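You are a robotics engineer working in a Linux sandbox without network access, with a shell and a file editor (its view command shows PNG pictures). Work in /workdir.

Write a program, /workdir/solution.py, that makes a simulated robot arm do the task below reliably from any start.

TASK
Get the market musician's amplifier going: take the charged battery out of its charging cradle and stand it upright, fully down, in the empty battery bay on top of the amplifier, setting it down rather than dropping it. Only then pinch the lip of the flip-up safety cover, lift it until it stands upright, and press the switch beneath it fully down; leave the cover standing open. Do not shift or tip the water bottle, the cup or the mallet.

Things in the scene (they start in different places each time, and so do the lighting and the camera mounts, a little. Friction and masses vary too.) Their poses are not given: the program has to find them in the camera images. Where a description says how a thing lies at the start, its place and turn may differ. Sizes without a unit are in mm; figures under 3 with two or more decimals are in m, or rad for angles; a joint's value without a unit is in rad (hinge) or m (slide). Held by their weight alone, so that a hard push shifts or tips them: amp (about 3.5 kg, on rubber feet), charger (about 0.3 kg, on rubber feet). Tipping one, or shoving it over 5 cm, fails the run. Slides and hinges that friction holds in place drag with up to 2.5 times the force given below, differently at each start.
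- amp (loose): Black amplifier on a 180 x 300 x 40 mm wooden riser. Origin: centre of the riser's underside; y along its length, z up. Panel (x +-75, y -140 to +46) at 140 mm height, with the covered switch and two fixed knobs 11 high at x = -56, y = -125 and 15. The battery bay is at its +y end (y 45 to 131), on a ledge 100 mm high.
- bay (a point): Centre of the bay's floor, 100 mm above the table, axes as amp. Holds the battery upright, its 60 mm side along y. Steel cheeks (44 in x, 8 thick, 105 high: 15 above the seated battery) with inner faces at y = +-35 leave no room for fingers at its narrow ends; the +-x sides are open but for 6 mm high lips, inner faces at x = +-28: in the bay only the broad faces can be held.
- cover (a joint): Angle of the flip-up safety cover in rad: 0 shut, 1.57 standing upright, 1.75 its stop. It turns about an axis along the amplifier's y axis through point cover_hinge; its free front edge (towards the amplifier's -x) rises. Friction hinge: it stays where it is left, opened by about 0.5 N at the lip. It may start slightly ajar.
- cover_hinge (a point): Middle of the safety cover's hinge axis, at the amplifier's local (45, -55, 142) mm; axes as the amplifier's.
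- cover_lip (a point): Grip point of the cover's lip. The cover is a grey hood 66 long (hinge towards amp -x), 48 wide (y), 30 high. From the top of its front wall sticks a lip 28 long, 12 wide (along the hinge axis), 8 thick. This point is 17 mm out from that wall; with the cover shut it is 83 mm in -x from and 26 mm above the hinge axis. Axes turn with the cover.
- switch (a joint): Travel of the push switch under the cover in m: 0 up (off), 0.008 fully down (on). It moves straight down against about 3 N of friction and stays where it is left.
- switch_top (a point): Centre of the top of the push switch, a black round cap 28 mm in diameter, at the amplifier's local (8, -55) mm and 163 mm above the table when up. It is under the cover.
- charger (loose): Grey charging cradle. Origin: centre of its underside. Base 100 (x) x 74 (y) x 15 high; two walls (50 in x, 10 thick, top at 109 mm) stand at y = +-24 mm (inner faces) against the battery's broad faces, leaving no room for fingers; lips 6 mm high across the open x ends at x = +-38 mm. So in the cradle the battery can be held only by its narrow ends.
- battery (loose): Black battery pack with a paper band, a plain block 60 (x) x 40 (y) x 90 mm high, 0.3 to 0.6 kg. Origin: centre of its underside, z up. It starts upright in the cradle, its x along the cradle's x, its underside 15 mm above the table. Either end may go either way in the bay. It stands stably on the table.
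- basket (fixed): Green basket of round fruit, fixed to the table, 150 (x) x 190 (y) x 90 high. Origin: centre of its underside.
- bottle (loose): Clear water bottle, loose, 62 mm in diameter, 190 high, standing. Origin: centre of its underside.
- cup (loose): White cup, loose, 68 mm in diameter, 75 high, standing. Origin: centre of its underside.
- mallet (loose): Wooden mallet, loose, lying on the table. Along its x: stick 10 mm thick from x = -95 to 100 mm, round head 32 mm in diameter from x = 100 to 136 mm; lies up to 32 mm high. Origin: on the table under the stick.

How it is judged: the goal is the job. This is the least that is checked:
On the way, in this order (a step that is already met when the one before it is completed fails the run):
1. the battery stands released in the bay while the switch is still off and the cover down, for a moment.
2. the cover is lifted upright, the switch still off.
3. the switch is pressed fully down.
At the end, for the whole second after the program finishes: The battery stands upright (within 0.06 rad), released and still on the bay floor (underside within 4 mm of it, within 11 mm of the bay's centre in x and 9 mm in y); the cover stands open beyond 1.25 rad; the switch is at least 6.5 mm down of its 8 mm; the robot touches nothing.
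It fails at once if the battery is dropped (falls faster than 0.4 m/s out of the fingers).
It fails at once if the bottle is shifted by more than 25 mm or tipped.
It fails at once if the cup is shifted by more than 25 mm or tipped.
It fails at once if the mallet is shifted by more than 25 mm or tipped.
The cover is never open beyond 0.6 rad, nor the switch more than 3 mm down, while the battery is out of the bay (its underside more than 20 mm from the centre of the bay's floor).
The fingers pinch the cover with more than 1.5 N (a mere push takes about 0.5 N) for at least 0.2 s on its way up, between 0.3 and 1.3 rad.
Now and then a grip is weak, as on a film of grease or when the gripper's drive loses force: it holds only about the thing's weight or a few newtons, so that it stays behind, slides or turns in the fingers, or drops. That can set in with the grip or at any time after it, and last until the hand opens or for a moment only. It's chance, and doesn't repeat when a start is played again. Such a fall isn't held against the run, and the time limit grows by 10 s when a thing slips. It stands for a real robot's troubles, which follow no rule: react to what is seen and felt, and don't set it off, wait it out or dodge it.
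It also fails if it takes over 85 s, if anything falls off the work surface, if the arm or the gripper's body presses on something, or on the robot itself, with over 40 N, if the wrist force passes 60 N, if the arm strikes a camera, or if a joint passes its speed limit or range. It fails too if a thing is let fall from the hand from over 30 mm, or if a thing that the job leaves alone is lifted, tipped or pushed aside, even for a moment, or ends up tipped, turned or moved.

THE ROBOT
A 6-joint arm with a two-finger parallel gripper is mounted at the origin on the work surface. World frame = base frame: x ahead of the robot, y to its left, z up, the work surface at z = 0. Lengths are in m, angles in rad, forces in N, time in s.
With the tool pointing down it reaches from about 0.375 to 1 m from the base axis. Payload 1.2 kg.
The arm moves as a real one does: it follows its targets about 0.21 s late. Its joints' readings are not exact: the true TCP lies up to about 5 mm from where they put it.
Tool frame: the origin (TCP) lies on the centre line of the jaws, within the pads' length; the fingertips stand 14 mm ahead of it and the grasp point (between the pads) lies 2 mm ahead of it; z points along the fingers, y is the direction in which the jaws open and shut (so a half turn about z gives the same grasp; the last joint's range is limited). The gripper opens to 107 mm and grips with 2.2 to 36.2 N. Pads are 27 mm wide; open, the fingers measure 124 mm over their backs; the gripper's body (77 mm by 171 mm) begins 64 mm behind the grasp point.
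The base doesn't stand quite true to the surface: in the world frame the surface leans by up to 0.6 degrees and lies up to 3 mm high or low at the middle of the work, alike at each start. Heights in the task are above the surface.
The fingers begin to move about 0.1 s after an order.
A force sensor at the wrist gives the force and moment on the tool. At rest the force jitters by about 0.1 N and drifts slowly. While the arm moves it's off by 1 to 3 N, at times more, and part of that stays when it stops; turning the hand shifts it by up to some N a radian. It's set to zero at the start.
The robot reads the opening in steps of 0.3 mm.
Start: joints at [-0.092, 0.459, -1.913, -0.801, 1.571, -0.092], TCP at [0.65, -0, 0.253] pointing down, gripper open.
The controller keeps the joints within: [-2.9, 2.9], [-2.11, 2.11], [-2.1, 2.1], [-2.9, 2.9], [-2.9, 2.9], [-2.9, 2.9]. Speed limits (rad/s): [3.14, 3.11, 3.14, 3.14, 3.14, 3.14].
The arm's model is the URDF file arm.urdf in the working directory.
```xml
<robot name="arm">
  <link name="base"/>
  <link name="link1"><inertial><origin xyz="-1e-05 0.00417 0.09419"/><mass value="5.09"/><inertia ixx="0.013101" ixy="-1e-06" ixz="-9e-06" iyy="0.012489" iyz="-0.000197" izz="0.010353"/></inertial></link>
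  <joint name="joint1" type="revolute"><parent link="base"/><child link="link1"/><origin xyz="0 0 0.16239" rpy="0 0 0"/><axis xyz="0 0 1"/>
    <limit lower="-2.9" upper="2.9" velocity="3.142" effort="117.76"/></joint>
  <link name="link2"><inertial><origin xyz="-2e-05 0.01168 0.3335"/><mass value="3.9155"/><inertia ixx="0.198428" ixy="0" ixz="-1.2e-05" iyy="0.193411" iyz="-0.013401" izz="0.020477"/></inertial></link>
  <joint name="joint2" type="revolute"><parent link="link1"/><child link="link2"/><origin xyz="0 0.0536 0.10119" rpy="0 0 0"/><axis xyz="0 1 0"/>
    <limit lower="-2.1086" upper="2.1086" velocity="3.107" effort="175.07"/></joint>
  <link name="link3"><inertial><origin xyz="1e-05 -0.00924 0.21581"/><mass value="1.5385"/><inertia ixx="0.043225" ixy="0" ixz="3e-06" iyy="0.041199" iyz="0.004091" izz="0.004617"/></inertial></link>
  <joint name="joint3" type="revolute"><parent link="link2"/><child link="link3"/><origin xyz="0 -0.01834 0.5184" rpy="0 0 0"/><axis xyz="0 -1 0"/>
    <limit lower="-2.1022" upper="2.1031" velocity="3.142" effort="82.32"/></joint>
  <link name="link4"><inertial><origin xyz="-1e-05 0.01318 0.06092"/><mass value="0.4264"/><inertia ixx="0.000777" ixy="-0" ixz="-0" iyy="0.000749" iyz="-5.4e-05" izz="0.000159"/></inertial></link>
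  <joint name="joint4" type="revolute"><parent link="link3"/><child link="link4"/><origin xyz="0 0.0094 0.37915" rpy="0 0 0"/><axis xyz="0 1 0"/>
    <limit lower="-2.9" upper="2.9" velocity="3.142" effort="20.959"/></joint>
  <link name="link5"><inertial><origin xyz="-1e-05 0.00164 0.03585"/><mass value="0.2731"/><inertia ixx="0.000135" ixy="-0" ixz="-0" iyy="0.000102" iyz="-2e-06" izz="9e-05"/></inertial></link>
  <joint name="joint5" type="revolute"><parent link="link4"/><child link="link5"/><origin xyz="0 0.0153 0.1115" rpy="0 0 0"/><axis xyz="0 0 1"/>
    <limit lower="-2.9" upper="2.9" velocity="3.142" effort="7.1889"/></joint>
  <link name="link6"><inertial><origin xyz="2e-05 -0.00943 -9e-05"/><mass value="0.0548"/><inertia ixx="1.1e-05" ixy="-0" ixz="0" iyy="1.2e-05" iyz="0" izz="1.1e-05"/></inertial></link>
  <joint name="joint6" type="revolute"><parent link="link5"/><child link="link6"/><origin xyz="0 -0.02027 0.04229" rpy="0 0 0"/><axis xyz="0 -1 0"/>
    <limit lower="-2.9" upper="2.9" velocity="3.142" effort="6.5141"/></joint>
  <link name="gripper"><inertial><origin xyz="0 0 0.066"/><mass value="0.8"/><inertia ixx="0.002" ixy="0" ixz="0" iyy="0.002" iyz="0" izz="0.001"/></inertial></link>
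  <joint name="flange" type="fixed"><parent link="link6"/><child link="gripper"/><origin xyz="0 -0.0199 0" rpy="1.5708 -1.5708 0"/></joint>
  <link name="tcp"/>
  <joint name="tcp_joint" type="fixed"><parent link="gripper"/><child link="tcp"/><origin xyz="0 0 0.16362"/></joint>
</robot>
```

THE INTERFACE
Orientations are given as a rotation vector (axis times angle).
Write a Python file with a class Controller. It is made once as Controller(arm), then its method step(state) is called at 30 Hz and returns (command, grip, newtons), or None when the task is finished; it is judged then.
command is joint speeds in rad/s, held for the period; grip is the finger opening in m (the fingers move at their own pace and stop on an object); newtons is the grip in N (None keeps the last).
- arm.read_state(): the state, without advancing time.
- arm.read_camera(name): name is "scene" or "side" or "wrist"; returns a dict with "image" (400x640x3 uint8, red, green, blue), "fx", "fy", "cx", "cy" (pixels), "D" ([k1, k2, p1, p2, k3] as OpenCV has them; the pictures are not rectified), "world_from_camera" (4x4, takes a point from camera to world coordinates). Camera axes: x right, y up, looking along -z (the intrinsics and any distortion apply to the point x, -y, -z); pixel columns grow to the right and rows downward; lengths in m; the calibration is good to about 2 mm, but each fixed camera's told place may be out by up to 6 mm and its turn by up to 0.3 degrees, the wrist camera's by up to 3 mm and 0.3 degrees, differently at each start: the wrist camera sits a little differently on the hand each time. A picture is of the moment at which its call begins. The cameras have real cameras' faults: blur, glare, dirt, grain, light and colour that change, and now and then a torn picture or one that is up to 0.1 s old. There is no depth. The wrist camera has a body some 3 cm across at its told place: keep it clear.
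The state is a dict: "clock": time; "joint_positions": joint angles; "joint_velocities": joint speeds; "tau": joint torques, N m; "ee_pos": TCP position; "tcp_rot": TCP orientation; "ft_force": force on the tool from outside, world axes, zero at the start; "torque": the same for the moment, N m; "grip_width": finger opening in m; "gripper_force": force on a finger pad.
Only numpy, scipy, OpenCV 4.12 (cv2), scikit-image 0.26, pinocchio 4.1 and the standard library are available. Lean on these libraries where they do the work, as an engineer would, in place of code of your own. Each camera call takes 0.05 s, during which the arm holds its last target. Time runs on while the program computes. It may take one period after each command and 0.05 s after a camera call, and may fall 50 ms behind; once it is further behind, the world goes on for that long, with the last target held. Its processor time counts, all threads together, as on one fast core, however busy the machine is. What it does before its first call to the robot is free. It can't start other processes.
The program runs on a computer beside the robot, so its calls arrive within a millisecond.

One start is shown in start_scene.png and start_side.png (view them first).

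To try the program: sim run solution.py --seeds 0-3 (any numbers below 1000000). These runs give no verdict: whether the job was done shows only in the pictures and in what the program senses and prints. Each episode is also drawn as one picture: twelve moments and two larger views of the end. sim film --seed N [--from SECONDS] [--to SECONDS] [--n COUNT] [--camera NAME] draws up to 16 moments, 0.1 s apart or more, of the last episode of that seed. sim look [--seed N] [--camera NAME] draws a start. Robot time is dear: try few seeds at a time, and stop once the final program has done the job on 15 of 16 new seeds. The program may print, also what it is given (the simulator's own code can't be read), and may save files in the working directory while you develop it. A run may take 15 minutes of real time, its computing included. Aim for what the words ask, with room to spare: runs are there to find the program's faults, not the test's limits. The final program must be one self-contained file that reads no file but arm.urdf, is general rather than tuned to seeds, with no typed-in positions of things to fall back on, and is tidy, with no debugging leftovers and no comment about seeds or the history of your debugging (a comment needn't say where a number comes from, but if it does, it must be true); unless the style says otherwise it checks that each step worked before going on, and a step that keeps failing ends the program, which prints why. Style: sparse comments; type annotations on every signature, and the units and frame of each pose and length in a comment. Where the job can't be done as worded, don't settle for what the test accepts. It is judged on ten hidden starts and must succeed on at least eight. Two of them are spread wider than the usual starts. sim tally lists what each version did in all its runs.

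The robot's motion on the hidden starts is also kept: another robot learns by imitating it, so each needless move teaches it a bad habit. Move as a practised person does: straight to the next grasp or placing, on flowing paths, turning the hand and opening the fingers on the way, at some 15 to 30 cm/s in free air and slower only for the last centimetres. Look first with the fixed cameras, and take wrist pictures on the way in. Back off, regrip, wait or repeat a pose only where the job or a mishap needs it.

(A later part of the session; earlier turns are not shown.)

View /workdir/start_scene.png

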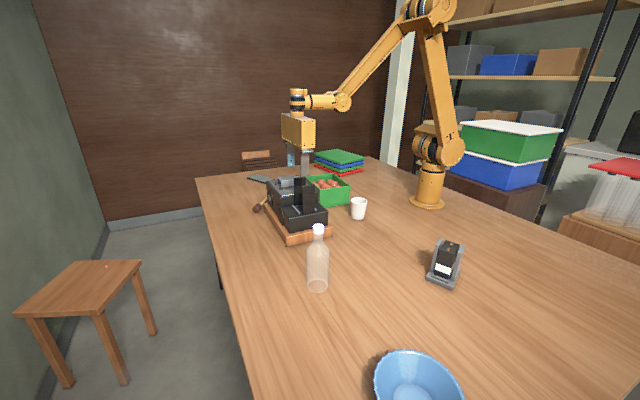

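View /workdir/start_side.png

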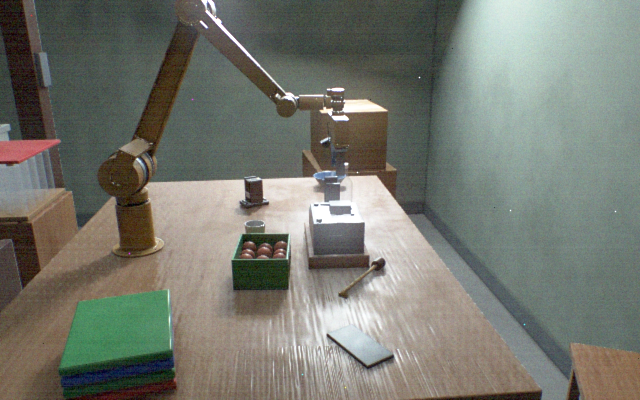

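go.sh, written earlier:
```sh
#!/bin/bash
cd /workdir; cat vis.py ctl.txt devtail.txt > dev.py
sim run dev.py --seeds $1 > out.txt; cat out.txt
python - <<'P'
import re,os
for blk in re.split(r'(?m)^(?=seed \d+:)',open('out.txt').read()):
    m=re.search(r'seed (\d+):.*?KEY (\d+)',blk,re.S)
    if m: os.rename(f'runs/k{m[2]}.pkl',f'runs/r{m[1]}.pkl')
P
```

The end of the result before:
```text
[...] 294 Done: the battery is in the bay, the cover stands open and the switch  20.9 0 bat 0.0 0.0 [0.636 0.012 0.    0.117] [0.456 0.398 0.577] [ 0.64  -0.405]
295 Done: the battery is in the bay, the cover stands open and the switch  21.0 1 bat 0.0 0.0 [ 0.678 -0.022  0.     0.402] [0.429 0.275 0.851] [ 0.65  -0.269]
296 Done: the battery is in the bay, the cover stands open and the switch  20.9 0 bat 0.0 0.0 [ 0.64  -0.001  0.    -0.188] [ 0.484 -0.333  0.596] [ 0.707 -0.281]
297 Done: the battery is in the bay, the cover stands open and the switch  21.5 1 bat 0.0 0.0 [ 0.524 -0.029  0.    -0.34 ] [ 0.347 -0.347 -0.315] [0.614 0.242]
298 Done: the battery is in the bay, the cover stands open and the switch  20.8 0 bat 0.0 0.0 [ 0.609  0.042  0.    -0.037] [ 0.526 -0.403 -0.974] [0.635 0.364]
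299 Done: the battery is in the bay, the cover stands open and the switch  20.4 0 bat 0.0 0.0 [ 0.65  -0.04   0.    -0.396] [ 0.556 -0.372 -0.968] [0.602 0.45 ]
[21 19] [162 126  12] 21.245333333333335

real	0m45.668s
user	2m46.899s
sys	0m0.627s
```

```bash
cd /workdir; wc -l vis.py cam.txt mot.txt task.txt mock.py plan.py; cat mot.txt task.txt
```

```bash
cd /workdir; cat mock.py plan.py go.sh devtail.txt mkinj.py summ.py
```

```text
  515 vis.py
   41 cam.txt
  126 mot.txt
  651 task.txt
   43 mock.py
   17 plan.py
 1393 total
# ---------------------------------------------------------------- motion

Leg = tuple[Array, float]  # joint angles (rad) and the TCP's speed on the way there (m/s)
Steps = Generator[None, None, Any]
Watch = Callable[[], Any]  # called once a period; a true result ends the move or the wait
PERIOD = 1 / 30  # s
OPEN = 0.107  # m
FIRM, LIGHT = 36.0, 5.0  # N
JOINT_RATE = 1.6  # rad/s
FAST, NEAR, TOUCH = 0.28, 0.11, 0.02  # m/s
JOINT_RANGE = np.array([2.87, 2.08, 2.085, 2.88, 2.88, 2.88])
DOWN = frame(roll=np.pi)


def raised(pose: Array, height: float) -> Array:
    return frame(z=height) @ pose


def is_folded(joints: Array) -> bool:
    return bool(joints[4] < 0)


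class Kinematics:
    """The wrist reaches outwards for far places, and is folded back under the forearm for near ones."""

    def __init__(self) -> None:
        urdf = Path(__file__).with_name("arm.urdf")
        self.model = pin.buildModelFromUrdf(str(urdf) if urdf.exists() else "arm.urdf")
        self.data, self.tcp = self.model.createData(), self.model.getFrameId("tcp")
        links = np.array([placement.translation for placement in self.model.jointPlacements])[1:]
        self.shoulder, self.upper, self.fore = links[:2, 2].sum(), links[2, 2], links[3, 2]
        self.wrist, self.sideways = links[4:, 2].sum(), links[:5, 1].sum()
        self.hand = self.sideways - self.tool(np.zeros(6))[1, 3]

    def tool(self, joints: Array) -> Array:
        pin.framesForwardKinematics(self.model, self.data, joints)
        return self.data.oMf[self.tcp].homogeneous

    def jacobian(self, joints: Array) -> Array:
        return pin.computeFrameJacobian(self.model, self.data, joints, self.tcp)[:3]

    def solve(self, tool: Array, folded: bool) -> Array:
        """Joint angles for a tool pose (world frame, m), elbow up; they may be out of range."""
        centre = tool[:3, 3] - self.hand * tool[:3, 2]
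        q1 = np.arctan2(centre[1], centre[0]) - np.arcsin(min(self.sideways / np.hypot(*centre[:2]), 1))
        x, _, z, centre = (frame(yaw=-q1)[:3, :3] @ np.c_[tool[:3, :3], centre]).T
        tilt = (np.arctan2(-z[2], z[0]) + np.pi * folded) % (2 * np.pi)
        axis, across = np.array([np.sin(tilt), 0, np.cos(tilt)]), np.array([np.cos(tilt), 0, -np.sin(tilt)])
        out, _, up = centre - self.wrist * axis - (0, 0, self.shoulder)
        bend = np.arccos(np.clip((out ** 2 + up ** 2 - self.upper ** 2 - self.fore ** 2)
                                 / (2 * self.upper * self.fore), -1, 1))
        q2 = np.arctan2(out, up) - np.arctan2(self.fore * np.sin(bend), self.upper + self.fore * np.cos(bend))
        q5, q6 = np.arctan2(z @ across, -z[1]), np.arctan2(pin.skew(axis) @ x @ z, axis @ x)
        return np.array([q1, q2, -bend, tilt - q2 - bend, q5, q6])

    def reaches(self, tools: Sequence[Array], folded: bool, margin: float = 0.03) -> bool:
        joints = np.array([self.solve(tool, folded) for tool in tools])
        limit = JOINT_RANGE - margin * np.array([1, 1, 1, 1, 1, 5])
        return bool((np.abs(joints) < limit).all() and (joints[:, 2] < -0.45).all())

    def line(self, start: Array, end: Array, folded: bool, speed: float) -> list[Leg]:
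        """A straight path between two tool poses (world frame, m)."""
        turn = pin.log3(start[:3, :3].T @ end[:3, :3])
        poses = [pin.SE3(start[:3, :3] @ pin.exp3(turn * share), start[:3, 3] + share * (end - start)[:3, 3])
                 for share in np.arange(1, 6) / 5]
        return [(self.solve(pose.homogeneous, folded), speed) for pose in poses]

    def hop(self, start: Array, end: Array, folded: bool, height: float,
            corners: tuple[float, float], speed: float = FAST) -> list[Leg]:
        """From joint angles up to a TCP height, across, and down to a tool pose (world frame, m).

        corners: the radii (m) that round off the way up and the way down.
        """
        ends = (self.tool(start), is_folded(start)), (end, folded)
        tops = [self.solve(raised(tool, max(height - tool[2, 3], 0)), fold) for tool, fold in ends]
        length = np.linalg.norm(end[:2, 3] - ends[0][0][:2, 3]) + 0.03 * np.abs(tops[1] - tops[0]).max() + 1e-6
        sides = []
        for (tool, fold), radius, other in zip(ends, corners, tops[::-1]):
            climb = max(height - tool[2, 3], 0)
            radius = min(radius, climb)
            legs = [(self.solve(tool, fold), speed)] + self.line(tool, raised(tool, climb - radius), fold, speed)
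            for angle in np.linspace(0, np.pi / 2, 5)[1:]:
                joints = self.solve(raised(tool, climb - radius * (1 - np.sin(angle))), fold)
                legs.append((joints + (other - joints) * min(radius / length, 0.5) * (1 - np.cos(angle)), speed))
            sides.append(legs)
        arch = []
        if ends[0][1] != folded:  # the hand swings out sideways while the wrist folds, so go higher
            first, last = sides[0][-1][0], sides[1][-1][0]
            arch = [(first + share * (last - first) + 0.15 * np.sin(np.pi * share) ** 0.6 * np.array([0, -1, 0, 1, 0, 0]),
                     speed) for share in np.arange(1, 12) / 12]
        return sides[0][1:] + arch + sides[1][::-1]


class Motion:
    """Lead joint angles that run along a path; the arm is sent their moving average."""

    def __init__(self, kinematics: Kinematics, joints: Array) -> None:
        self.kinematics = kinematics
        self.sent, self.lead = joints.copy(), joints.copy()
        self.trail = deque([joints.copy()] * 8, maxlen=8)

    def halt(self, joints: Array) -> None:
        self.lead = joints.copy()
        self.trail.extend([self.lead] * self.trail.maxlen)

    def advance(self, legs: list[Leg], index: int) -> int:
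        """Move the lead for one period and return the index of the leg it's on."""
        time, jacobian = PERIOD, self.kinematics.jacobian(self.lead)
        while index < len(legs):
            joints, speed = legs[index]
            gap = joints.clip(-JOINT_RANGE, JOINT_RANGE) - self.lead
            needed = max(np.linalg.norm(jacobian @ gap) / speed, np.abs(gap).max() / JOINT_RATE)
            if needed > time:
                self.lead = self.lead + gap * time / needed
                break
            self.lead, time, index = self.lead + gap, time - needed, index + 1
        return index

    def command(self) -> Array:
        self.trail.append(self.lead)
        speeds = (np.mean(self.trail, axis=0) - self.sent) / PERIOD
        speeds /= max(1.0, np.abs(speeds).max() / 2.2)
        self.sent = self.sent + speeds * PERIOD
        return speeds


# ---------------------------------------------------------------- the robot's skills

class GiveUp(Exception):
    """A step can't be done."""


class Slip(Exception):
    """The battery isn't, or is no longer, in the fingers."""


@dataclass(frozen=True)
class Style:
    """How the hand takes a grip frame, which has its origin at the TCP, y between the jaws and z up."""
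    folded: bool
    lean: float  # rad about the jaws' axis
    turn: float  # 0 or pi about the fingers

    def tool(self, grip: Array, back: float = 0.0) -> Array:
        """The tool pose (world frame), drawn back along the fingers by a distance in m."""
        return grip @ frame(pitch=self.lean) @ frame(z=back, yaw=self.turn) @ DOWN

    def grip(self, tool: Array) -> Array:
        return tool @ np.linalg.inv(self.tool(np.eye(4)))


def styles(folds: Sequence[bool], lean: float) -> list[Style]:
    leans = np.arange(-round(lean / 0.05), round(lean / 0.05) + 1) * 0.05
    return [Style(*choice) for choice in itertools.product(folds, leans, (0, np.pi))]


def nothing() -> bool:
    return False


class Robot:
    """Moves, finger actions and pictures. A generator yields once for each control period."""

    def __init__(self, arm: Any) -> None:
        self.cameras, self.kinematics = Cameras(arm), Kinematics()
        self.motion: Motion | None = None
        self.opening, self.squeeze = OPEN, FIRM  # m, N
        self.last_picture = -np.inf

    def sense(self, state: dict[str, Any]) -> None:
        self.clock, self.joints = state["clock"], np.array(state["joint_positions"])
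        self.width, self.pad_force = state["grip_width"], state["gripper_force"]
        self.upward_force, self.tool = state["ft_force"][2], self.kinematics.tool(self.joints)
        self.motion = self.motion or Motion(self.kinematics, self.joints)

    @property
    def lead(self) -> Array:
        """The tool pose (world frame, m) that the arm is heading for."""
        return self.kinematics.tool(self.motion.lead)

    @property
    def folded(self) -> bool:
        return is_folded(self.motion.lead)

    def distance(self, tool: Array, axes: int = 3) -> float:
        """How far (m) the hand is from a tool pose, a turn counting as at a 0.1 m radius."""
        turn = pin.log3(self.tool[:3, :3].T @ tool[:3, :3])
        return max(np.linalg.norm((tool - self.tool)[:axes, 3]), 0.1 * np.linalg.norm(turn))

    def due(self, interval: float = 0.3) -> bool:
        return self.clock - self.last_picture >= interval

    def picture(self) -> tuple[View, Array]:
        self.last_picture = self.clock
        return self.cameras.wrist(self.width)

    def move(self, path: Callable[[], list[Leg]], watch: Watch = nothing) -> Steps:
        """Run along a path, planned afresh after each picture. Returns whether the watch cut it short."""
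        index, legs, planned = 0, path(), self.last_picture
        while index < len(legs):
            index = self.motion.advance(legs, index)
            yield
            if watch():
                return True
            if self.last_picture != planned:
                legs, planned = path(), self.last_picture
        return False

    def slide(self, goal: Callable[[], Array], speed: float, watch: Watch = nothing) -> Steps:
        start, folded = self.lead, self.folded
        return (yield from self.move(lambda: self.kinematics.line(start, goal(), folded, speed), watch))

    def hop(self, goal: Callable[[], Array], folded: bool, height: Callable[[], float],
            corners: tuple[float, float], watch: Watch = nothing, speed: float = FAST) -> Steps:
        start = self.motion.lead
        return (yield from self.move(lambda: self.kinematics.hop(start, goal(), folded, height(), corners, speed), watch))

    def wait(self, done: Watch, limit: float) -> Steps:
        end = self.clock + limit
        while not done():
            if self.clock >= end:
                return False
            yield
        return True

    def settle(self, within: float, watch: Watch = nothing) -> Steps:
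        yield from self.wait(lambda: watch() or self.distance(self.lead) < within, 1.0)

    def pinch(self, newtons: float, size: float) -> Steps:
        """Close the fingers. Returns whether they hold something of the given size (m)."""
        self.opening, self.squeeze = 0.0, newtons
        widths = deque(maxlen=3)

        def closed() -> bool:
            widths.append(self.width)
            return len(widths) == 3 and np.ptp(widths) < 0.0005 and (self.pad_force > newtons / 2 or self.width < 0.002)

        return (yield from self.wait(closed, 1.2)) and abs(self.width - size) < 0.004

    def release(self, opening: float, slack: float = 0.008) -> Steps:
        self.opening, wide = opening, min(self.width + slack, opening - 0.002)
        yield from self.wait(lambda: self.width > wide, 1.0)

    def lower(self, stages: Sequence[tuple[Callable[[], Array], float]], newtons: float,
              watch: Watch = nothing) -> Steps:
        """Slide through tool poses, each at its speed, until something pushes back. Returns whether it did."""
        history = deque(maxlen=30)

        def push() -> float:
            history.append(self.upward_force)
            return self.upward_force - np.percentile(history, 30)

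        def pushed() -> bool:
            return push() > newtons or watch()

        for goal, speed in stages:
            while (yield from self.slide(goal, speed, pushed)):
                self.motion.halt(self.joints)
                if not (yield from self.wait(lambda: push() < newtons / 3, 0.09)):
                    return True
        touched = yield from self.wait(pushed, 0.5)
        self.motion.halt(self.joints)
        return touched


# ---------------------------------------------------------------- the job

HOLD = 0.068  # m, the TCP's height above the underside of the gripped battery
BY_ENDS, BY_FACES = frame(z=HOLD, yaw=np.pi / 2), frame(z=HOLD)  # grip frames in the battery's frame, m
BATTERY_PRIOR = (0.004, 0.004, 0.002, 0.05, 0.005, 0.005)  # m, rad
TRAVEL = 0.253  # m, a TCP height at which the empty hand clears everything
ON_LIP = np.array([-0.087, 0, 0.026])  # the pinched point in the cover's frame, m
COVER_OPEN = 1.66  # rad
HAND_POINTS = MM * np.array([*itertools.product((-38, 38), (-85, -40, 0, 40, 85), (-62, -105, -150)),
                             *itertools.product((-13, 13), (-62, 62), (14,)),
                             *itertools.product((60, 92), (-38, -6), (-128,))])  # tool frame, m


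class Controller(Robot):
    def __init__(self, arm: Any) -> None:
        super().__init__(arm)
        self.script = self.run()

    def step(self, state: dict[str, Any]) -> tuple[Array, float, float] | None:
        self.sense(state)
        try:
            next(self.script)
        except StopIteration:
            return None
        except GiveUp as reason:
            print(f"Stopped: {reason}.")
            return None
        return self.motion.command(), self.opening, self.squeeze

    def run(self) -> Steps:
        self.look_around()
        yield from self.install_battery()
        yield from self.open_cover()
        yield from self.press_switch()
        print("Done: the battery is in the bay, the cover stands open and the switch is down.")

    # ---- looking

    @property
    def amp_pose(self) -> Array:
        return frame(*self.amp.params[:6])

    @property
    def battery_pose(self) -> Array:
        """The pose (world frame, m) of the battery where it rests."""
        return cradle_model(self.cradle.params)[1][1] if self.in_cradle else frame(*self.battery.params)

    def fixtures(self) -> Parts:
        return amp_model(self.amp.params) + cradle_model(self.cradle.params)[:1]

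    def look_around(self) -> None:
        self.cameras.calibrate(self.tool, self.width)
        self.survey = Survey([self.cameras.read(name, 3) for name in ("scene", "side")])
        self.amp = Track([*self.survey.amp, 0, 0, 0.1], (0.005, 0.005, 0.004, 0.03, 0.004, 0.004, 0.1), 0.22)
        view, _ = self.picture()
        self.amp.update(view, amp_model, [self.amp.params, search_near(view, amp_model, self.amp.params, 0.025, 0.08)])
        self.try_next_cradle()

    def try_next_cradle(self) -> None:
        if not self.survey.cradles:
            raise GiveUp("the cradle with the battery wasn't found")
< truncated lines 334-501 >
..."Pick the battery out of the cradle, or up from where it fell."""
        def grasp(back: float = 0.0) -> Array:
            return self.style.tool(self.battery_grip(self.hold), back)

        def watch() -> None:
            if self.due() and self.distance(grasp()) > 0.035 and (arrived or self.distance(grasp(0.06), 2) < 0.05):
                self.look_at_cradle() if self.in_cradle else self.look_at_battery()

        for _ in range(4):
            track = self.cradle if self.in_cradle else self.battery
            self.choose_grip()
            planned, arrived = grasp(), False
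            yield from self.approach(grasp, watch)
            arrived = True
            seen = yield from self.wait(lambda: watch() or track.steady(0.004), 2.0)
            if seen and np.abs(grasp() - planned)[:3, :3].max() < 0.4 and self.kinematics.reaches([grasp()], self.folded, 0):
                return (yield from self.close_on_battery(grasp, watch))
            if not seen and self.in_cradle:
                self.try_next_cradle()
        raise GiveUp("the battery wasn't seen clearly enough to grip it")

    def take_by_faces(self, from_above: bool) -> Steps:
        def grasp(back: float = 0.0) -> Array:
            return self.style.tool(self.battery_grip(BY_FACES), back)

        def turning(style: Style) -> float:
            there, seat = (self.kinematics.solve(tool, self.bay_folded)[5]
                           for tool in (style.tool(self.battery_grip(BY_FACES)), self.bay_tool()))
            return abs(there - self.motion.lead[5]) + 0.5 * abs(seat - there) + 10 * (abs(there) > 2.8)

        def watch() -> None:
            if self.due() and self.distance(grasp(), 2) < 0.06:
                self.look_at_battery()

        self.hold, self.style = BY_FACES, min(styles([self.bay_folded], 0), key=turning)
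        if from_above or self.style.folded != self.folded:
            yield from self.approach(grasp, watch)
        yield from self.close_on_battery(grasp, watch)

    def placing(self, battery: Array) -> Array:
        """The tool pose that brings the held battery to a pose (both in the world frame, m)."""
        x, _, z, pitch = self.held.params
        return self.style.tool(battery @ np.linalg.inv(self.in_hand([x, 0, z, pitch * (abs(pitch) > 0.06)])))

    def held_pose(self) -> Array:
        return self.style.grip(self.tool) @ self.in_hand(self.held.params)

    def check_hold(self) -> None:
        if self.width < self.size - 0.005 or self.pad_force < 0.2:
            raise Slip("the battery slipped out of the fingers")

    def carry(self, goal: Callable[[], Array], height: Callable[[], float], corners: tuple[float, float],
              look: Callable[[], Any], speed: float) -> Steps:
        """Hop with the battery. If the grip proves weak at the outset, put it back to grip it afresh."""
        start, gripped = self.lead, self.held.params

        def failing() -> bool:
            self.check_hold()
            if self.clock - began > 0.35:
                look()
            sliding = (np.abs(self.held.params - gripped) > (0.008, 1, 0.008, 0.15)).any()
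            return (sliding or self.pad_force < FIRM / 3) and np.linalg.norm((self.tool - start)[:2, 3]) < 0.004

        began = self.clock
        if (yield from self.hop(goal, self.folded, height, corners, failing, speed)):
            slid = max(gripped[2] - self.held.params[2], 0)
            self.motion.halt(self.joints)
            yield from self.lower([(lambda: raised(start, slid + 0.012), NEAR), (lambda: raised(start, -0.002), 0.03)],
                                  4.0, self.check_hold)
            raise Slip("the grip was weak, and the battery was put back")

    def borne(self, level: float) -> bool:
        """Whether the held battery is down to a level (world frame, m); it may have slid unseen."""
        for _ in range(2):
            if self.held_pose()[2, 3] > level:
                self.look_at_held()
        return self.held_pose()[2, 3] <= level

    def stand_on_table(self) -> Steps:
        spot = self.choose_spot()
        yield from self.carry(lambda: self.placing(raised(spot, 0.04)), lambda: self.placing(raised(spot, 0.14))[2, 3],
                              (0.025, 0.04), lambda: self.due(0.35) and self.look_at_held(), 0.22)
        for _ in range(3):
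            stages = [(lambda: self.placing(raised(spot, 0.008)), NEAR), (lambda: self.placing(raised(spot, -0.012)), TOUCH)]
            touched = yield from self.lower(stages, 4.0, self.check_hold)
            if not touched:
                self.look_at_held()
                self.look_at_held()
            if self.borne(spot[2, 3] + 0.012):
                break
        else:
            raise GiveUp("something is in the way where the battery was to stand")
        pose, self.in_cradle = self.held_pose(), False
        self.battery = Track([*pose[:3, 3], np.arctan2(pose[1, 0], pose[0, 0]), 0, 0], BATTERY_PRIOR, 0.33)
        yield from self.release(0.10, 0.02)

    def seat_in_bay(self) -> Steps:
        def seat(height: float, aside: float = 0.0) -> Array:
            return self.placing(self.amp_pose @ BAY @ frame(-aside, 0, height, self.style.turn - np.pi / 2))

        def look() -> None:
            near = self.distance(seat(0, aside), 2) < 0.04
            if self.due(0.25 if near else 0.4):
                view, battery = self.look_at_held()
                if near:
                    self.look_at_amp(view, battery)

        def watch() -> None:
            self.check_hold()
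            if self.tool[2, 3] > seat(0.085)[2, 3]:
                look()

        def lined_up() -> bool:
            return watch() or (self.amp.steady(0.004) and self.distance(seat(0, aside), 2) < 0.004)

        # A folded wrist may not reach high above the bay: the battery then comes in by the open side.
        aside = next((offset for offset in np.arange(0, 0.08, 0.01)
                      if self.kinematics.reaches([seat(0.135, offset)], self.folded, 0.01)), 0.08)
        self.amp.fits.clear()
        yield from self.carry(lambda: seat(0.12, aside), lambda: seat(0.135)[2, 3], (0.09, 0.015), look, FAST)
        for _ in range(3):
            yield from self.slide(lambda: seat(0.113, aside), 0.025, watch)
            if not (yield from self.wait(lined_up, 2.5)):
                continue
            yield from self.lower([(lambda: seat(0.095, 0.85 * aside), 0.05), (lambda: seat(0.04), NEAR),
                                   (lambda: seat(0.007), NEAR), (lambda: seat(-0.012), TOUCH)], 5.0, watch)
            if self.borne((self.amp_pose @ BAY)[2, 3] + 0.008):
                pose = self.held_pose()
                pose[2, 3] = max(pose[2, 3], (self.amp_pose @ BAY)[2, 3])
                yield from self.release(0.062)
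                return self.check_seat(pose)
            self.amp.fits.clear()
            yield from self.slide(lambda: seat(0.12, aside), NEAR, self.check_hold)
        raise GiveUp("the battery won't go down into the bay")

    def check_seat(self, felt: Array) -> None:
        """Look where the battery stands after it was let go at a pose (world frame, m)."""
        self.battery = Track([*felt[:3, 3], np.arctan2(felt[1, 0], felt[0, 0]), 0, 0],
                             (0.003, 0.003, 0.002, 0.03, 0.02, 0.02), 0.42)
        view, _ = self.picture()
        view.blockers += self.fixtures()
        self.battery.update(view, battery_model, [self.battery.params])

    def find_battery(self) -> Steps:
        """Open the hand and look for the battery, from higher up if it isn't where it was or should be."""
        lost_at = self.tool[:3, 3]
        self.motion.halt(self.joints)
        yield from self.release(OPEN, 0.02)
        if self.lead[2, 3] < self.battery_pose[2, 3] + 0.14:
            above = raised(self.lead, self.battery_pose[2, 3] + 0.14 - self.lead[2, 3])
            yield from self.slide(lambda: above, FAST)
        yield from self.settle(0.004)
        if self.in_cradle:
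            self.cradle.fits.clear()
            self.look_at_cradle()
        if self.spot_battery(None):
            return
        bearing, radius = np.arctan2(lost_at[1], lost_at[0]), np.hypot(*lost_at[:2])
        for swing, outwards in ((0, 0), (0, -0.1), (0, 0.1), (0.25, 0), (-0.25, 0)):
            x, y = (radius + outwards) * np.array([np.cos(bearing + swing), np.sin(bearing + swing)])
            grip = frame(x, y, 0.3, bearing + np.pi / 2)
            options = styles([self.folded], 0)
            tools = [self.kinematics.solve(style.tool(grip), self.folded) for style in options]
            joints = min(tools, key=lambda each: abs(each[5] - self.motion.lead[5])).clip(-JOINT_RANGE, JOINT_RANGE)
            yield from self.hop(lambda: self.kinematics.tool(joints), self.folded, lambda: 0.3, (0.03, 0))
            yield from self.settle(0.004)
            if self.spot_battery(np.array([x, y, self.cradle.params[2]])):
                return
        raise GiveUp("the battery wasn't found standing or lying flat after it slipped")

    def spot_battery(self, centre: Array | None) -> bool:
        """Check the cradle, the bay, the last place and the table round a centre (world frame, m)."""
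        view, _ = self.picture()
        view.blockers += self.fixtures()
        home, bay = frame(*self.cradle.params[:4]) @ frame(z=0.015), self.amp_pose @ BAY
        known = [np.r_[home[:3, 3], self.cradle.params[3], 0, 0], np.r_[bay[:3, 3], self.amp.params[3] + np.pi / 2, 0, 0]]
        known += [] if self.in_cradle else [self.battery.params]
        guesses = known + [search_near(view, battery_model, guess, 0.018, 0.16) for guess in known]
        guesses += [] if centre is None else search_table(view, centre)
        fits = [fit([view], battery_model, guess, (0.005, 0.005, 0.002, 0.1, 0.02, 0.02), (12, 6, 3)) for guess in guesses]
        ratings = [rating(view, battery_model, each) for each in fits]
        if max(ratings) < 0.42:
            return False
        params = fits[np.argmax(ratings)].params
        self.battery = Track(params, BATTERY_PRIOR, 0.33)
        self.battery.fits.append(params)
        self.in_cradle = np.linalg.norm(params[:3] - home[:3, 3]) < 0.015 and frame(*params)[2, 2] > 0.95
        return True

    # ---- the cover and the switch

    def lip_grip(self, angle: float) -> Array:
        """The grip frame (world frame, m) on the lip with the cover at an angle (rad)."""
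        return frame(*apply(self.amp_pose @ HINGE @ frame(pitch=angle), ON_LIP), self.amp.params[3])

    def look_at_panel(self, cover: tuple[float, float] | None) -> None:
        self.look_at_amp(self.picture()[0], battery_model(self.battery.params), cover)

    def open_cover(self) -> Steps:
        grips = [raised(self.lip_grip(angle), 0.01) for angle in (0, 0.8, COVER_OPEN)]
        self.style = self.easiest(styles([self.folded], 0.5), grips, "the cover")
        angles = (0.0, 0.6)
        for _ in range(4):
            self.amp.fits.clear()
            if (yield from self.pinch_lip(angles)) and (yield from self.swing_cover()):
                yield from self.release(0.03)
                self.amp.params[6] = COVER_OPEN - 0.07
                self.amp.fits.clear()
                self.look_at_panel((1.2, 1.76))
                if self.amp.params[6] > 1.42:
                    return
            print(f"At {self.clock:.1f} s the cover isn't up; taking its lip again.")
            yield from self.release(0.036)
            angles = (0.0, 1.76)
        raise GiveUp("the cover couldn't be lifted in four tries")

    def pinch_lip(self, angles: tuple[float, float]) -> Steps:
        def grasp(back: float = 0.0) -> Array:
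            return self.style.tool(self.lip_grip(self.amp.params[6]), 0.005 + back)

        def watch() -> None:
            if self.tool[2, 3] > self.amp.params[2] + 0.22:
                self.opening = 0.036
            if self.due(0.25) and self.distance(grasp(0.03), 2) < 0.04 + 0.06 * again and self.distance(grasp()) > 0.012:
                self.look_at_panel(angles)

        again = angles[1] > 1
        height = self.amp.params[2] + (0.275 if again else 0.25)
        if again:
            above = raised(self.lead, height - self.lead[2, 3])
            yield from self.slide(lambda: above, NEAR)
            yield from self.settle(0.005)
            self.look_at_panel(angles)
        yield from self.hop(lambda: grasp(0.035), self.folded, lambda: height, (0.02, 0.025), watch, 0.22)
        if not (yield from self.wait(lambda: watch() or self.amp.fits, 1.5)):
            return False
        yield from self.slide(grasp, 0.05, watch)
        yield from self.settle(0.003, watch)
        return (yield from self.pinch(LIGHT, 0.012))

    def swing_cover(self) -> Steps:
        """Lead the lip round the hinge. Returns whether it stayed pinched all the way."""
        forces = deque([self.pad_force], maxlen=4)

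        def lost() -> bool:
            forces.append(self.pad_force)
            return self.width < 0.007 or max(forces) < 2.0

        arc = [(self.kinematics.solve(self.style.tool(self.lip_grip(angle), 0.005), self.folded), 0.10)
               for angle in np.linspace(self.amp.params[6], COVER_OPEN, 20)]
        if not (yield from self.move(lambda: arc, lost)):
            yield from self.settle(0.003, lost)
        self.motion.halt(self.joints)
        return not lost()

    def press_switch(self) -> Steps:
        def cap(height: float) -> Array:
            return frame(*apply(self.amp_pose, SWITCH + (0, 0, height)), self.amp.params[3])

        def touch(height: float) -> Array:
            """The tool pose (world frame) with the fingertips' lowest edge a height (m) over the raised switch."""
            edge = frame(-0.002 - np.clip(0.1 * style.lean, -0.008, 0.005), 0, 0.0127 * abs(np.sin(style.lean)))
            return style.tool(cap(height) @ edge, 0.014)

        def watch() -> None:
            if self.distance(touch(0), 2) < 0.03:
                self.opening = 0.0
                if self.due():
                    self.look_at_panel(None)

        style = self.easiest(styles([self.folded], 0.3), [cap(0.005), cap(0.05)], "the switch")
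        height, self.squeeze = self.lead[2, 3] + 0.003, FIRM
        for _ in range(3):
            yield from self.hop(lambda: touch(0.025), self.folded, lambda: height, (0, 0.025), watch, 0.14)
            yield from self.wait(lambda: watch() or self.width < 0.015, 1.0)
            stopped = yield from self.lower([(lambda: touch(0.004), NEAR), (lambda: touch(-0.018), 0.016)], 11.0)
            depth = touch(0)[2, 3] - self.tool[2, 3]
            yield from self.slide(lambda: touch(0.045), 0.15)
            yield from self.settle(0.005)
            if stopped and 0.0055 < depth < 0.0115:
                return
            print(f"At {self.clock:.1f} s the switch didn't feel fully down; pressing it again.")
            self.look_at_panel(None)
        raise GiveUp("the switch didn't go down in three tries")
```

```text
from plan import *
import io,contextlib,plan
from multiprocessing import Pool
BC=np.array(list(itertools.product((-.03,0,.03),(-.02,0,.02),(0,.09))))
def layout(rng):
    while True:
        amp=np.array([rng.uniform(.50,.71),rng.uniform(-.17,.17),0,rng.uniform(-.42,.42)]); sg=rng.choice([-1,1])
        cr=np.array([rng.uniform(.34,.68),sg*rng.uniform(.22,.52),rng.uniform(-1.1,1.1)])
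        b=np.array([rng.uniform(.56,.8),rng.choice([-1,1])*rng.uniform(.22,.45)]); u=np.array([rng.uniform(.33,.5),rng.uniform(-.16,.16)]); A=frame(*amp)
        d=lambda p: box_distance(p[:2],A,(.09,.15))
        if d(cr)>.08 and d(b)>.06 and d(u)>.045 and np.linalg.norm(b-cr[:2])>.135 and np.linalg.norm(u-cr[:2])>.13 and np.hypot(*cr[:2])>.42: return amp,cr,b,u
def go(seed):
    lay=layout(np.random.default_rng(seed)) if seed>=40 else pickle.load(open('lay.pkl','rb'))[seed]; lay[0][2]=0; c=mk(*lay)
    def seen(t): t.fits+=[t.params]*2; c.last_picture=c.clock
    c.look_around=lambda:None; c.look_at_cradle=lambda:seen(c.cradle); c.look_at_battery=lambda:seen(c.battery); c.look_at_held=lambda:(seen(c.held),[])
    c.look_at_amp=lambda *a:seen(c.amp); c.look_at_panel=lambda *a:seen(c.amp); c.picture=lambda:(None,None)
    def cs(f): c.battery=Track([*f[:3,3],np.arctan2(f[1,0],f[0,0]),0,0],None,0)
    c.check_seat=cs
    q=q0.copy(); a=q0.copy(); tgt=q0.copy(); w=.107; F=0; pf=0; t=0; worst={}; out=io.StringIO(); flips=0; path=0; tilt=0; prev=None
    with contextlib.redirect_stdout(out):
        while t<60:
            r=c.step(dict(clock=t,joint_positions=q,grip_width=w,gripper_force=pf,ft_force=[0,0,F]))
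            if r is None: break
            g=c.script; N=[]
            while g is not None: N.append(g.__name__); g=g.gi_yieldfrom
            tgt=tgt+r[0]/30; a=a+(tgt-a)*.25; f0=q[4]<0; q=q+(a-q)*.25; flips+=f0!=(q[4]<0); t+=1/30
            size=.012 if 'open_cover' in N and('pinch' in N or 'swing_cover' in N) else 0 if 'open_cover' in N or 'press_switch' in N else .06 if c.hold is BY_ENDS else .04
            w=max(w+np.clip(r[1]-w,-.006,.006),size if r[1]==0 else 0); pf=r[2] if r[1]==0 and w<=size+1e-6 and size else 0
            F=0; ph=next(n for n in N[::-1] if n in('fetch','stand_on_table','take_by_faces','seat_in_bay','open_cover','press_switch','find_battery'))
            P=HAND_POINTS.copy(); m=(P[:,2]>0); P[m,1]=np.sign(P[m,1])*(w/2+.009); pts=apply(c.tool,P)
            if ph in('stand_on_table','seat_in_bay') and pf:
                B=c.held_pose(); F=max(0,(.1 if ph=='seat_in_bay' and B[2,3]<.11 and np.linalg.norm((B-c.amp_pose@BAY)[:2,3])<.02 else 0)-B[2,3])*8000*('lower' in N); tilt=max(tilt,np.arccos(min(1,B[2,2])))
                if 'carry' in N and (ph=='seat_in_bay' or np.linalg.norm(B[:2,3]-lay[1][:2])>.005): worst['bat']=min(worst.get('bat',1),c.survey.clearance(apply(B,BC),c.cradle.params))
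            if ph=='press_switch': F=max(0,.155-apply(c.tool,[[.0127,0,.014],[-.0127,0,.014]])[:,2].min())*8000
            if ph in('seat_in_bay','open_cover','press_switch') or (ph=='fetch' and 'approach' not in N) or ph=='stand_on_table' and 'carry' in N: pts=pts[~m]
            worst[ph]=min(worst.get(ph,1),c.survey.clearance(pts,c.cradle.params))
    k=min(worst,key=worst.get) if worst else ''
    return seed,out.getvalue().strip()[:70],round(t,1),flips,k,round(float(worst.get(k,0)),3),round(float(tilt),2),lay
if __name__=='__main__':
    R=Pool(4).map(go,range(int(sys.argv[1])))
    for r in R:
        if not r[1].startswith('Done') or r[5]<.006 or r[6]>.15: print(*r[:7],r[7][0],r[7][1],r[7][2])
    print(np.bincount([r[3] for r in R[:40]]),np.bincount([r[3] for r in R]),np.mean([r[2] for r in R]))
import pickle,sys,time
exec(''.join(open(f).read() for f in('vis.py','cam.txt','mot.txt','task.txt')))
import util
np.set_printoptions(precision=3,suppress=True,linewidth=200)
q0=np.array([-0.092, 0.459, -1.913, -0.801, 1.571, -0.092])
def mk(amp,cr,bottle,cup):
    c=Controller(None); c.sense(dict(clock=0,joint_positions=q0,grip_width=.107,gripper_force=0,ft_force=[0,0,0]))
    S=Survey.__new__(Survey); S.xs, S.ys = np.arange(0.27, 0.87, 0.005), np.arange(-0.6, 0.6, 0.005); S.grid = np.stack(np.meshgrid(S.xs, S.ys, indexing="ij"), -1)
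    S.amp,S.bottle,S.cup,S.cradles,S.clutter=amp,bottle,cup,[cr],0; c.survey=S
    c.amp=Track([*amp,0,0,.1],None,0); c.try_next_cradle(); return c
if __name__=='__main__':
    R=pickle.load(open('lay.pkl','rb')); c=mk(*R[20]); c.in_cradle=False; c.battery=Track([.3,.27,.02,.68,0,1.57],None,0); print(R[20])
    g=c.battery_grip(BY_ENDS); print(g)
    for st in styles((True,),1.15):
        T=st.tool(g)
        if T[2,2]<-.6 and st.turn==0: print(st.lean,c.kinematics.solve(T,True),c.kinematics.solve(raised(T,.13),True),c.room([T]))
    print(c.bay_folds()); c.choose_grip(); print(c.style)
#!/bin/bash
cd /workdir; cat vis.py cam.txt mot.txt task.txt devtail.txt $2 > dev.py
sim run dev.py --seeds $1 > out.txt; cat out.txt
python - <<'P'
import re,os
for blk in re.split(r'(?m)^(?=seed \d+:)',open('out.txt').read()):
    m=re.search(r'seed (\d+):.*?KEY (\d+)',blk,re.S)
    if m: os.rename(f'runs/k{m[2]}.pkl',f'runs/r{m[1]}.pkl')
P

import pickle as _pk, time as _tm, os as _os, inspect as _in
np.set_printoptions(precision=4,suppress=True,linewidth=200)
_Base=Controller; _me=[None]; _upd=Track.update
def _rec(s,tag,f,v,m):
    s.pics.append((s.clock,tag,cv2.convertScaleAbs(v.image,alpha=255),v.intrinsics,v.pose,[(h.low,h.high,T) for h,T in v.blockers],f.params,[(h.points,h.tangents,h.low,h.high,T) for h,T in m(f.params)]))
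    s.txt.append(f'{s.clock:.2f} {tag} {f.params} sup {f.support:.2f} n {f.count} @ {s.tool[:3,3]}')
def _update(t,v,m,g,margin=0):
    f=_upd(t,v,m,g,margin); _rec(_me[0],{'amp_model':'amp','cradle_model':'cradle','battery_model':'battery','model':'held'}[m.__name__],f,v,m); return f
Track.update=_update
_rat=rating
def rating(v,m,f):
    r=_rat(v,m,f); _me[0].cands.append((r*(f.count>60),(r-f.support)*5,f,v)); return r
INJECT=None
class Controller(_Base):
    def __init__(s,arm):
        super().__init__(arm); s.log=[]; s.pics=[]; s.txt=[]; _me[0]=s; s.cands=[]; s.phase=('',0); s.inj=None; s.out=[]
    def note(s,t):
        s.txt.append(f'{s.clock:.2f} {t}'); s.out.append(f'{s.clock:.1f} {t}')
    def spot_battery(s,c):
        s.cands=[]; r=super().spot_battery(c); s.cands.sort(key=lambda c:-c[0])
        if s.cands: _rec(s,'spot',s.cands[0][2],s.cands[0][3],battery_model)
        s.note(f'spot {r} '+' '.join(f'[{c[0]:.2f} l{c[1]:.2f} {c[2].params.round(2)}]' for c in s.cands[:4])); return r
    def choose_grip(s):
        super().choose_grip(); s.note(f'grip f{s.style.folded:d} lean {s.style.lean:.2f} bayf{s.bay_folded:d}')
    def lower(s,st,n,*a):
        r=yield from super().lower(st,n,*a); s.note(f'lower {r} {1e3*(s.tool[2,3]-st[-1][0]()[2,3])-(10 if n>10 else 12):.1f}'); return r
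    def check_seat(s,felt):
        super().check_seat(felt); T=np.linalg.inv(s.amp_pose@BAY)@s.battery_pose; s.note(f'seat {(T[:3,3]*1e3).round(1)} tilt {np.arccos(min(1,T[2,2])):.3f}')
    def step(s,st):
        try: r=super().step(st)
        except Exception:
            import traceback; print(traceback.format_exc()); r=None
        m=s.motion
        g=s.script; names=[]
        while g is not None: names.append(g.__name__); g=g.gi_yieldfrom
        s.names=names; s.cands=[]
        if r is not None and INJECT: r=INJECT(s,r)
        s.log.append(np.r_[st['clock'],s.tool[:3,3],s.kinematics.tool(m.sent)[:3,3],st['ft_force'],st['torque'],st['grip_width'],st['gripper_force'],s.opening,st['joint_positions'],m.sent])
        if r is None or st['clock']>84:
            k=_tm.time_ns()%10**9; print(' | '.join(s.out)); print('KEY',k,'end',round(st['clock'],2),'cover %.2f'%s.amp.params[6])
            _pk.dump((np.array(s.log),s.pics,s.txt),open(f'/workdir/runs/k{k}.pkl','wb')); return None
        return r
import sys,pickle
plan=dict(a.split(':',1) for a in sys.argv[1:])
keys={int(pickle.load(open(f'data/s{s}.pkl','rb'))['scene']['world_from_camera'][0,3]*1e7):v for s,v in plan.items()}
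open('inj.txt','w').write(f'''
_PLAN={keys}
'''+'''
def INJECT(s,r):
    # mode,phase,delay,duration
    if s.inj is None:
        m,ph,dl,du=_PLAN[int(s.survey.views[0].pose[0,3]*1e7)].split(','); s.inj=dict(m=m,ph=ph.split('+'),dl=float(dl),du=float(du),t=None,on=False,over=False)
    j=s.inj
    if j['t'] is None and all(p in s.names for p in j['ph']): j['t']=s.clock+j['dl']
    if j['t'] is not None and s.clock>=j['t'] and not j['over']:
        if not j['on']: s.note('INJECT '+j['m']); j['on']=True
        if s.clock>j['t']+j['du'] or s.opening>0: j['over']=True; j['on']=False
        elif j['m']=='open': return r[0],s.size+.003 if 'swing_cover' not in s.names else .02,r[2]
        else: return r[0],r[1],2.2
    return r
_sense=Controller.sense
def _s(s,st):
    _sense(s,st)
    if s.inj and s.inj['on'] and s.inj['m']!='drive': s.pad_force=s.squeeze
Controller.sense=_s
''')
from show import *
for s in sys.argv[1:]:
    log,pics,txt=run(s); print('== ',s)
    for tag in ('cradle','held','battery','amp'):
        P=[(x[0],x[6],float(t.split('sup ')[1].split()[0])) for x,t in zip(pics,[t for t in txt if ' sup ' in t]) if x[1]==tag]
        print(tag,' '.join(f'{p[2]:.2f}' for p in P))
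        if tag=='held': print('   ',' '.join('(%.0f %.0f %.2f)'%(p[1][0]*1e3,p[1][2]*1e3,p[1][3]) for p in P))
        if tag=='amp': A=np.array([p[1] for p in P]); print('   ',' '.join('(%.0f %.0f %.0f %.2f)'%(*(1e3*(a-np.median(A,0))[:3]),a[6]) for a in A))
```

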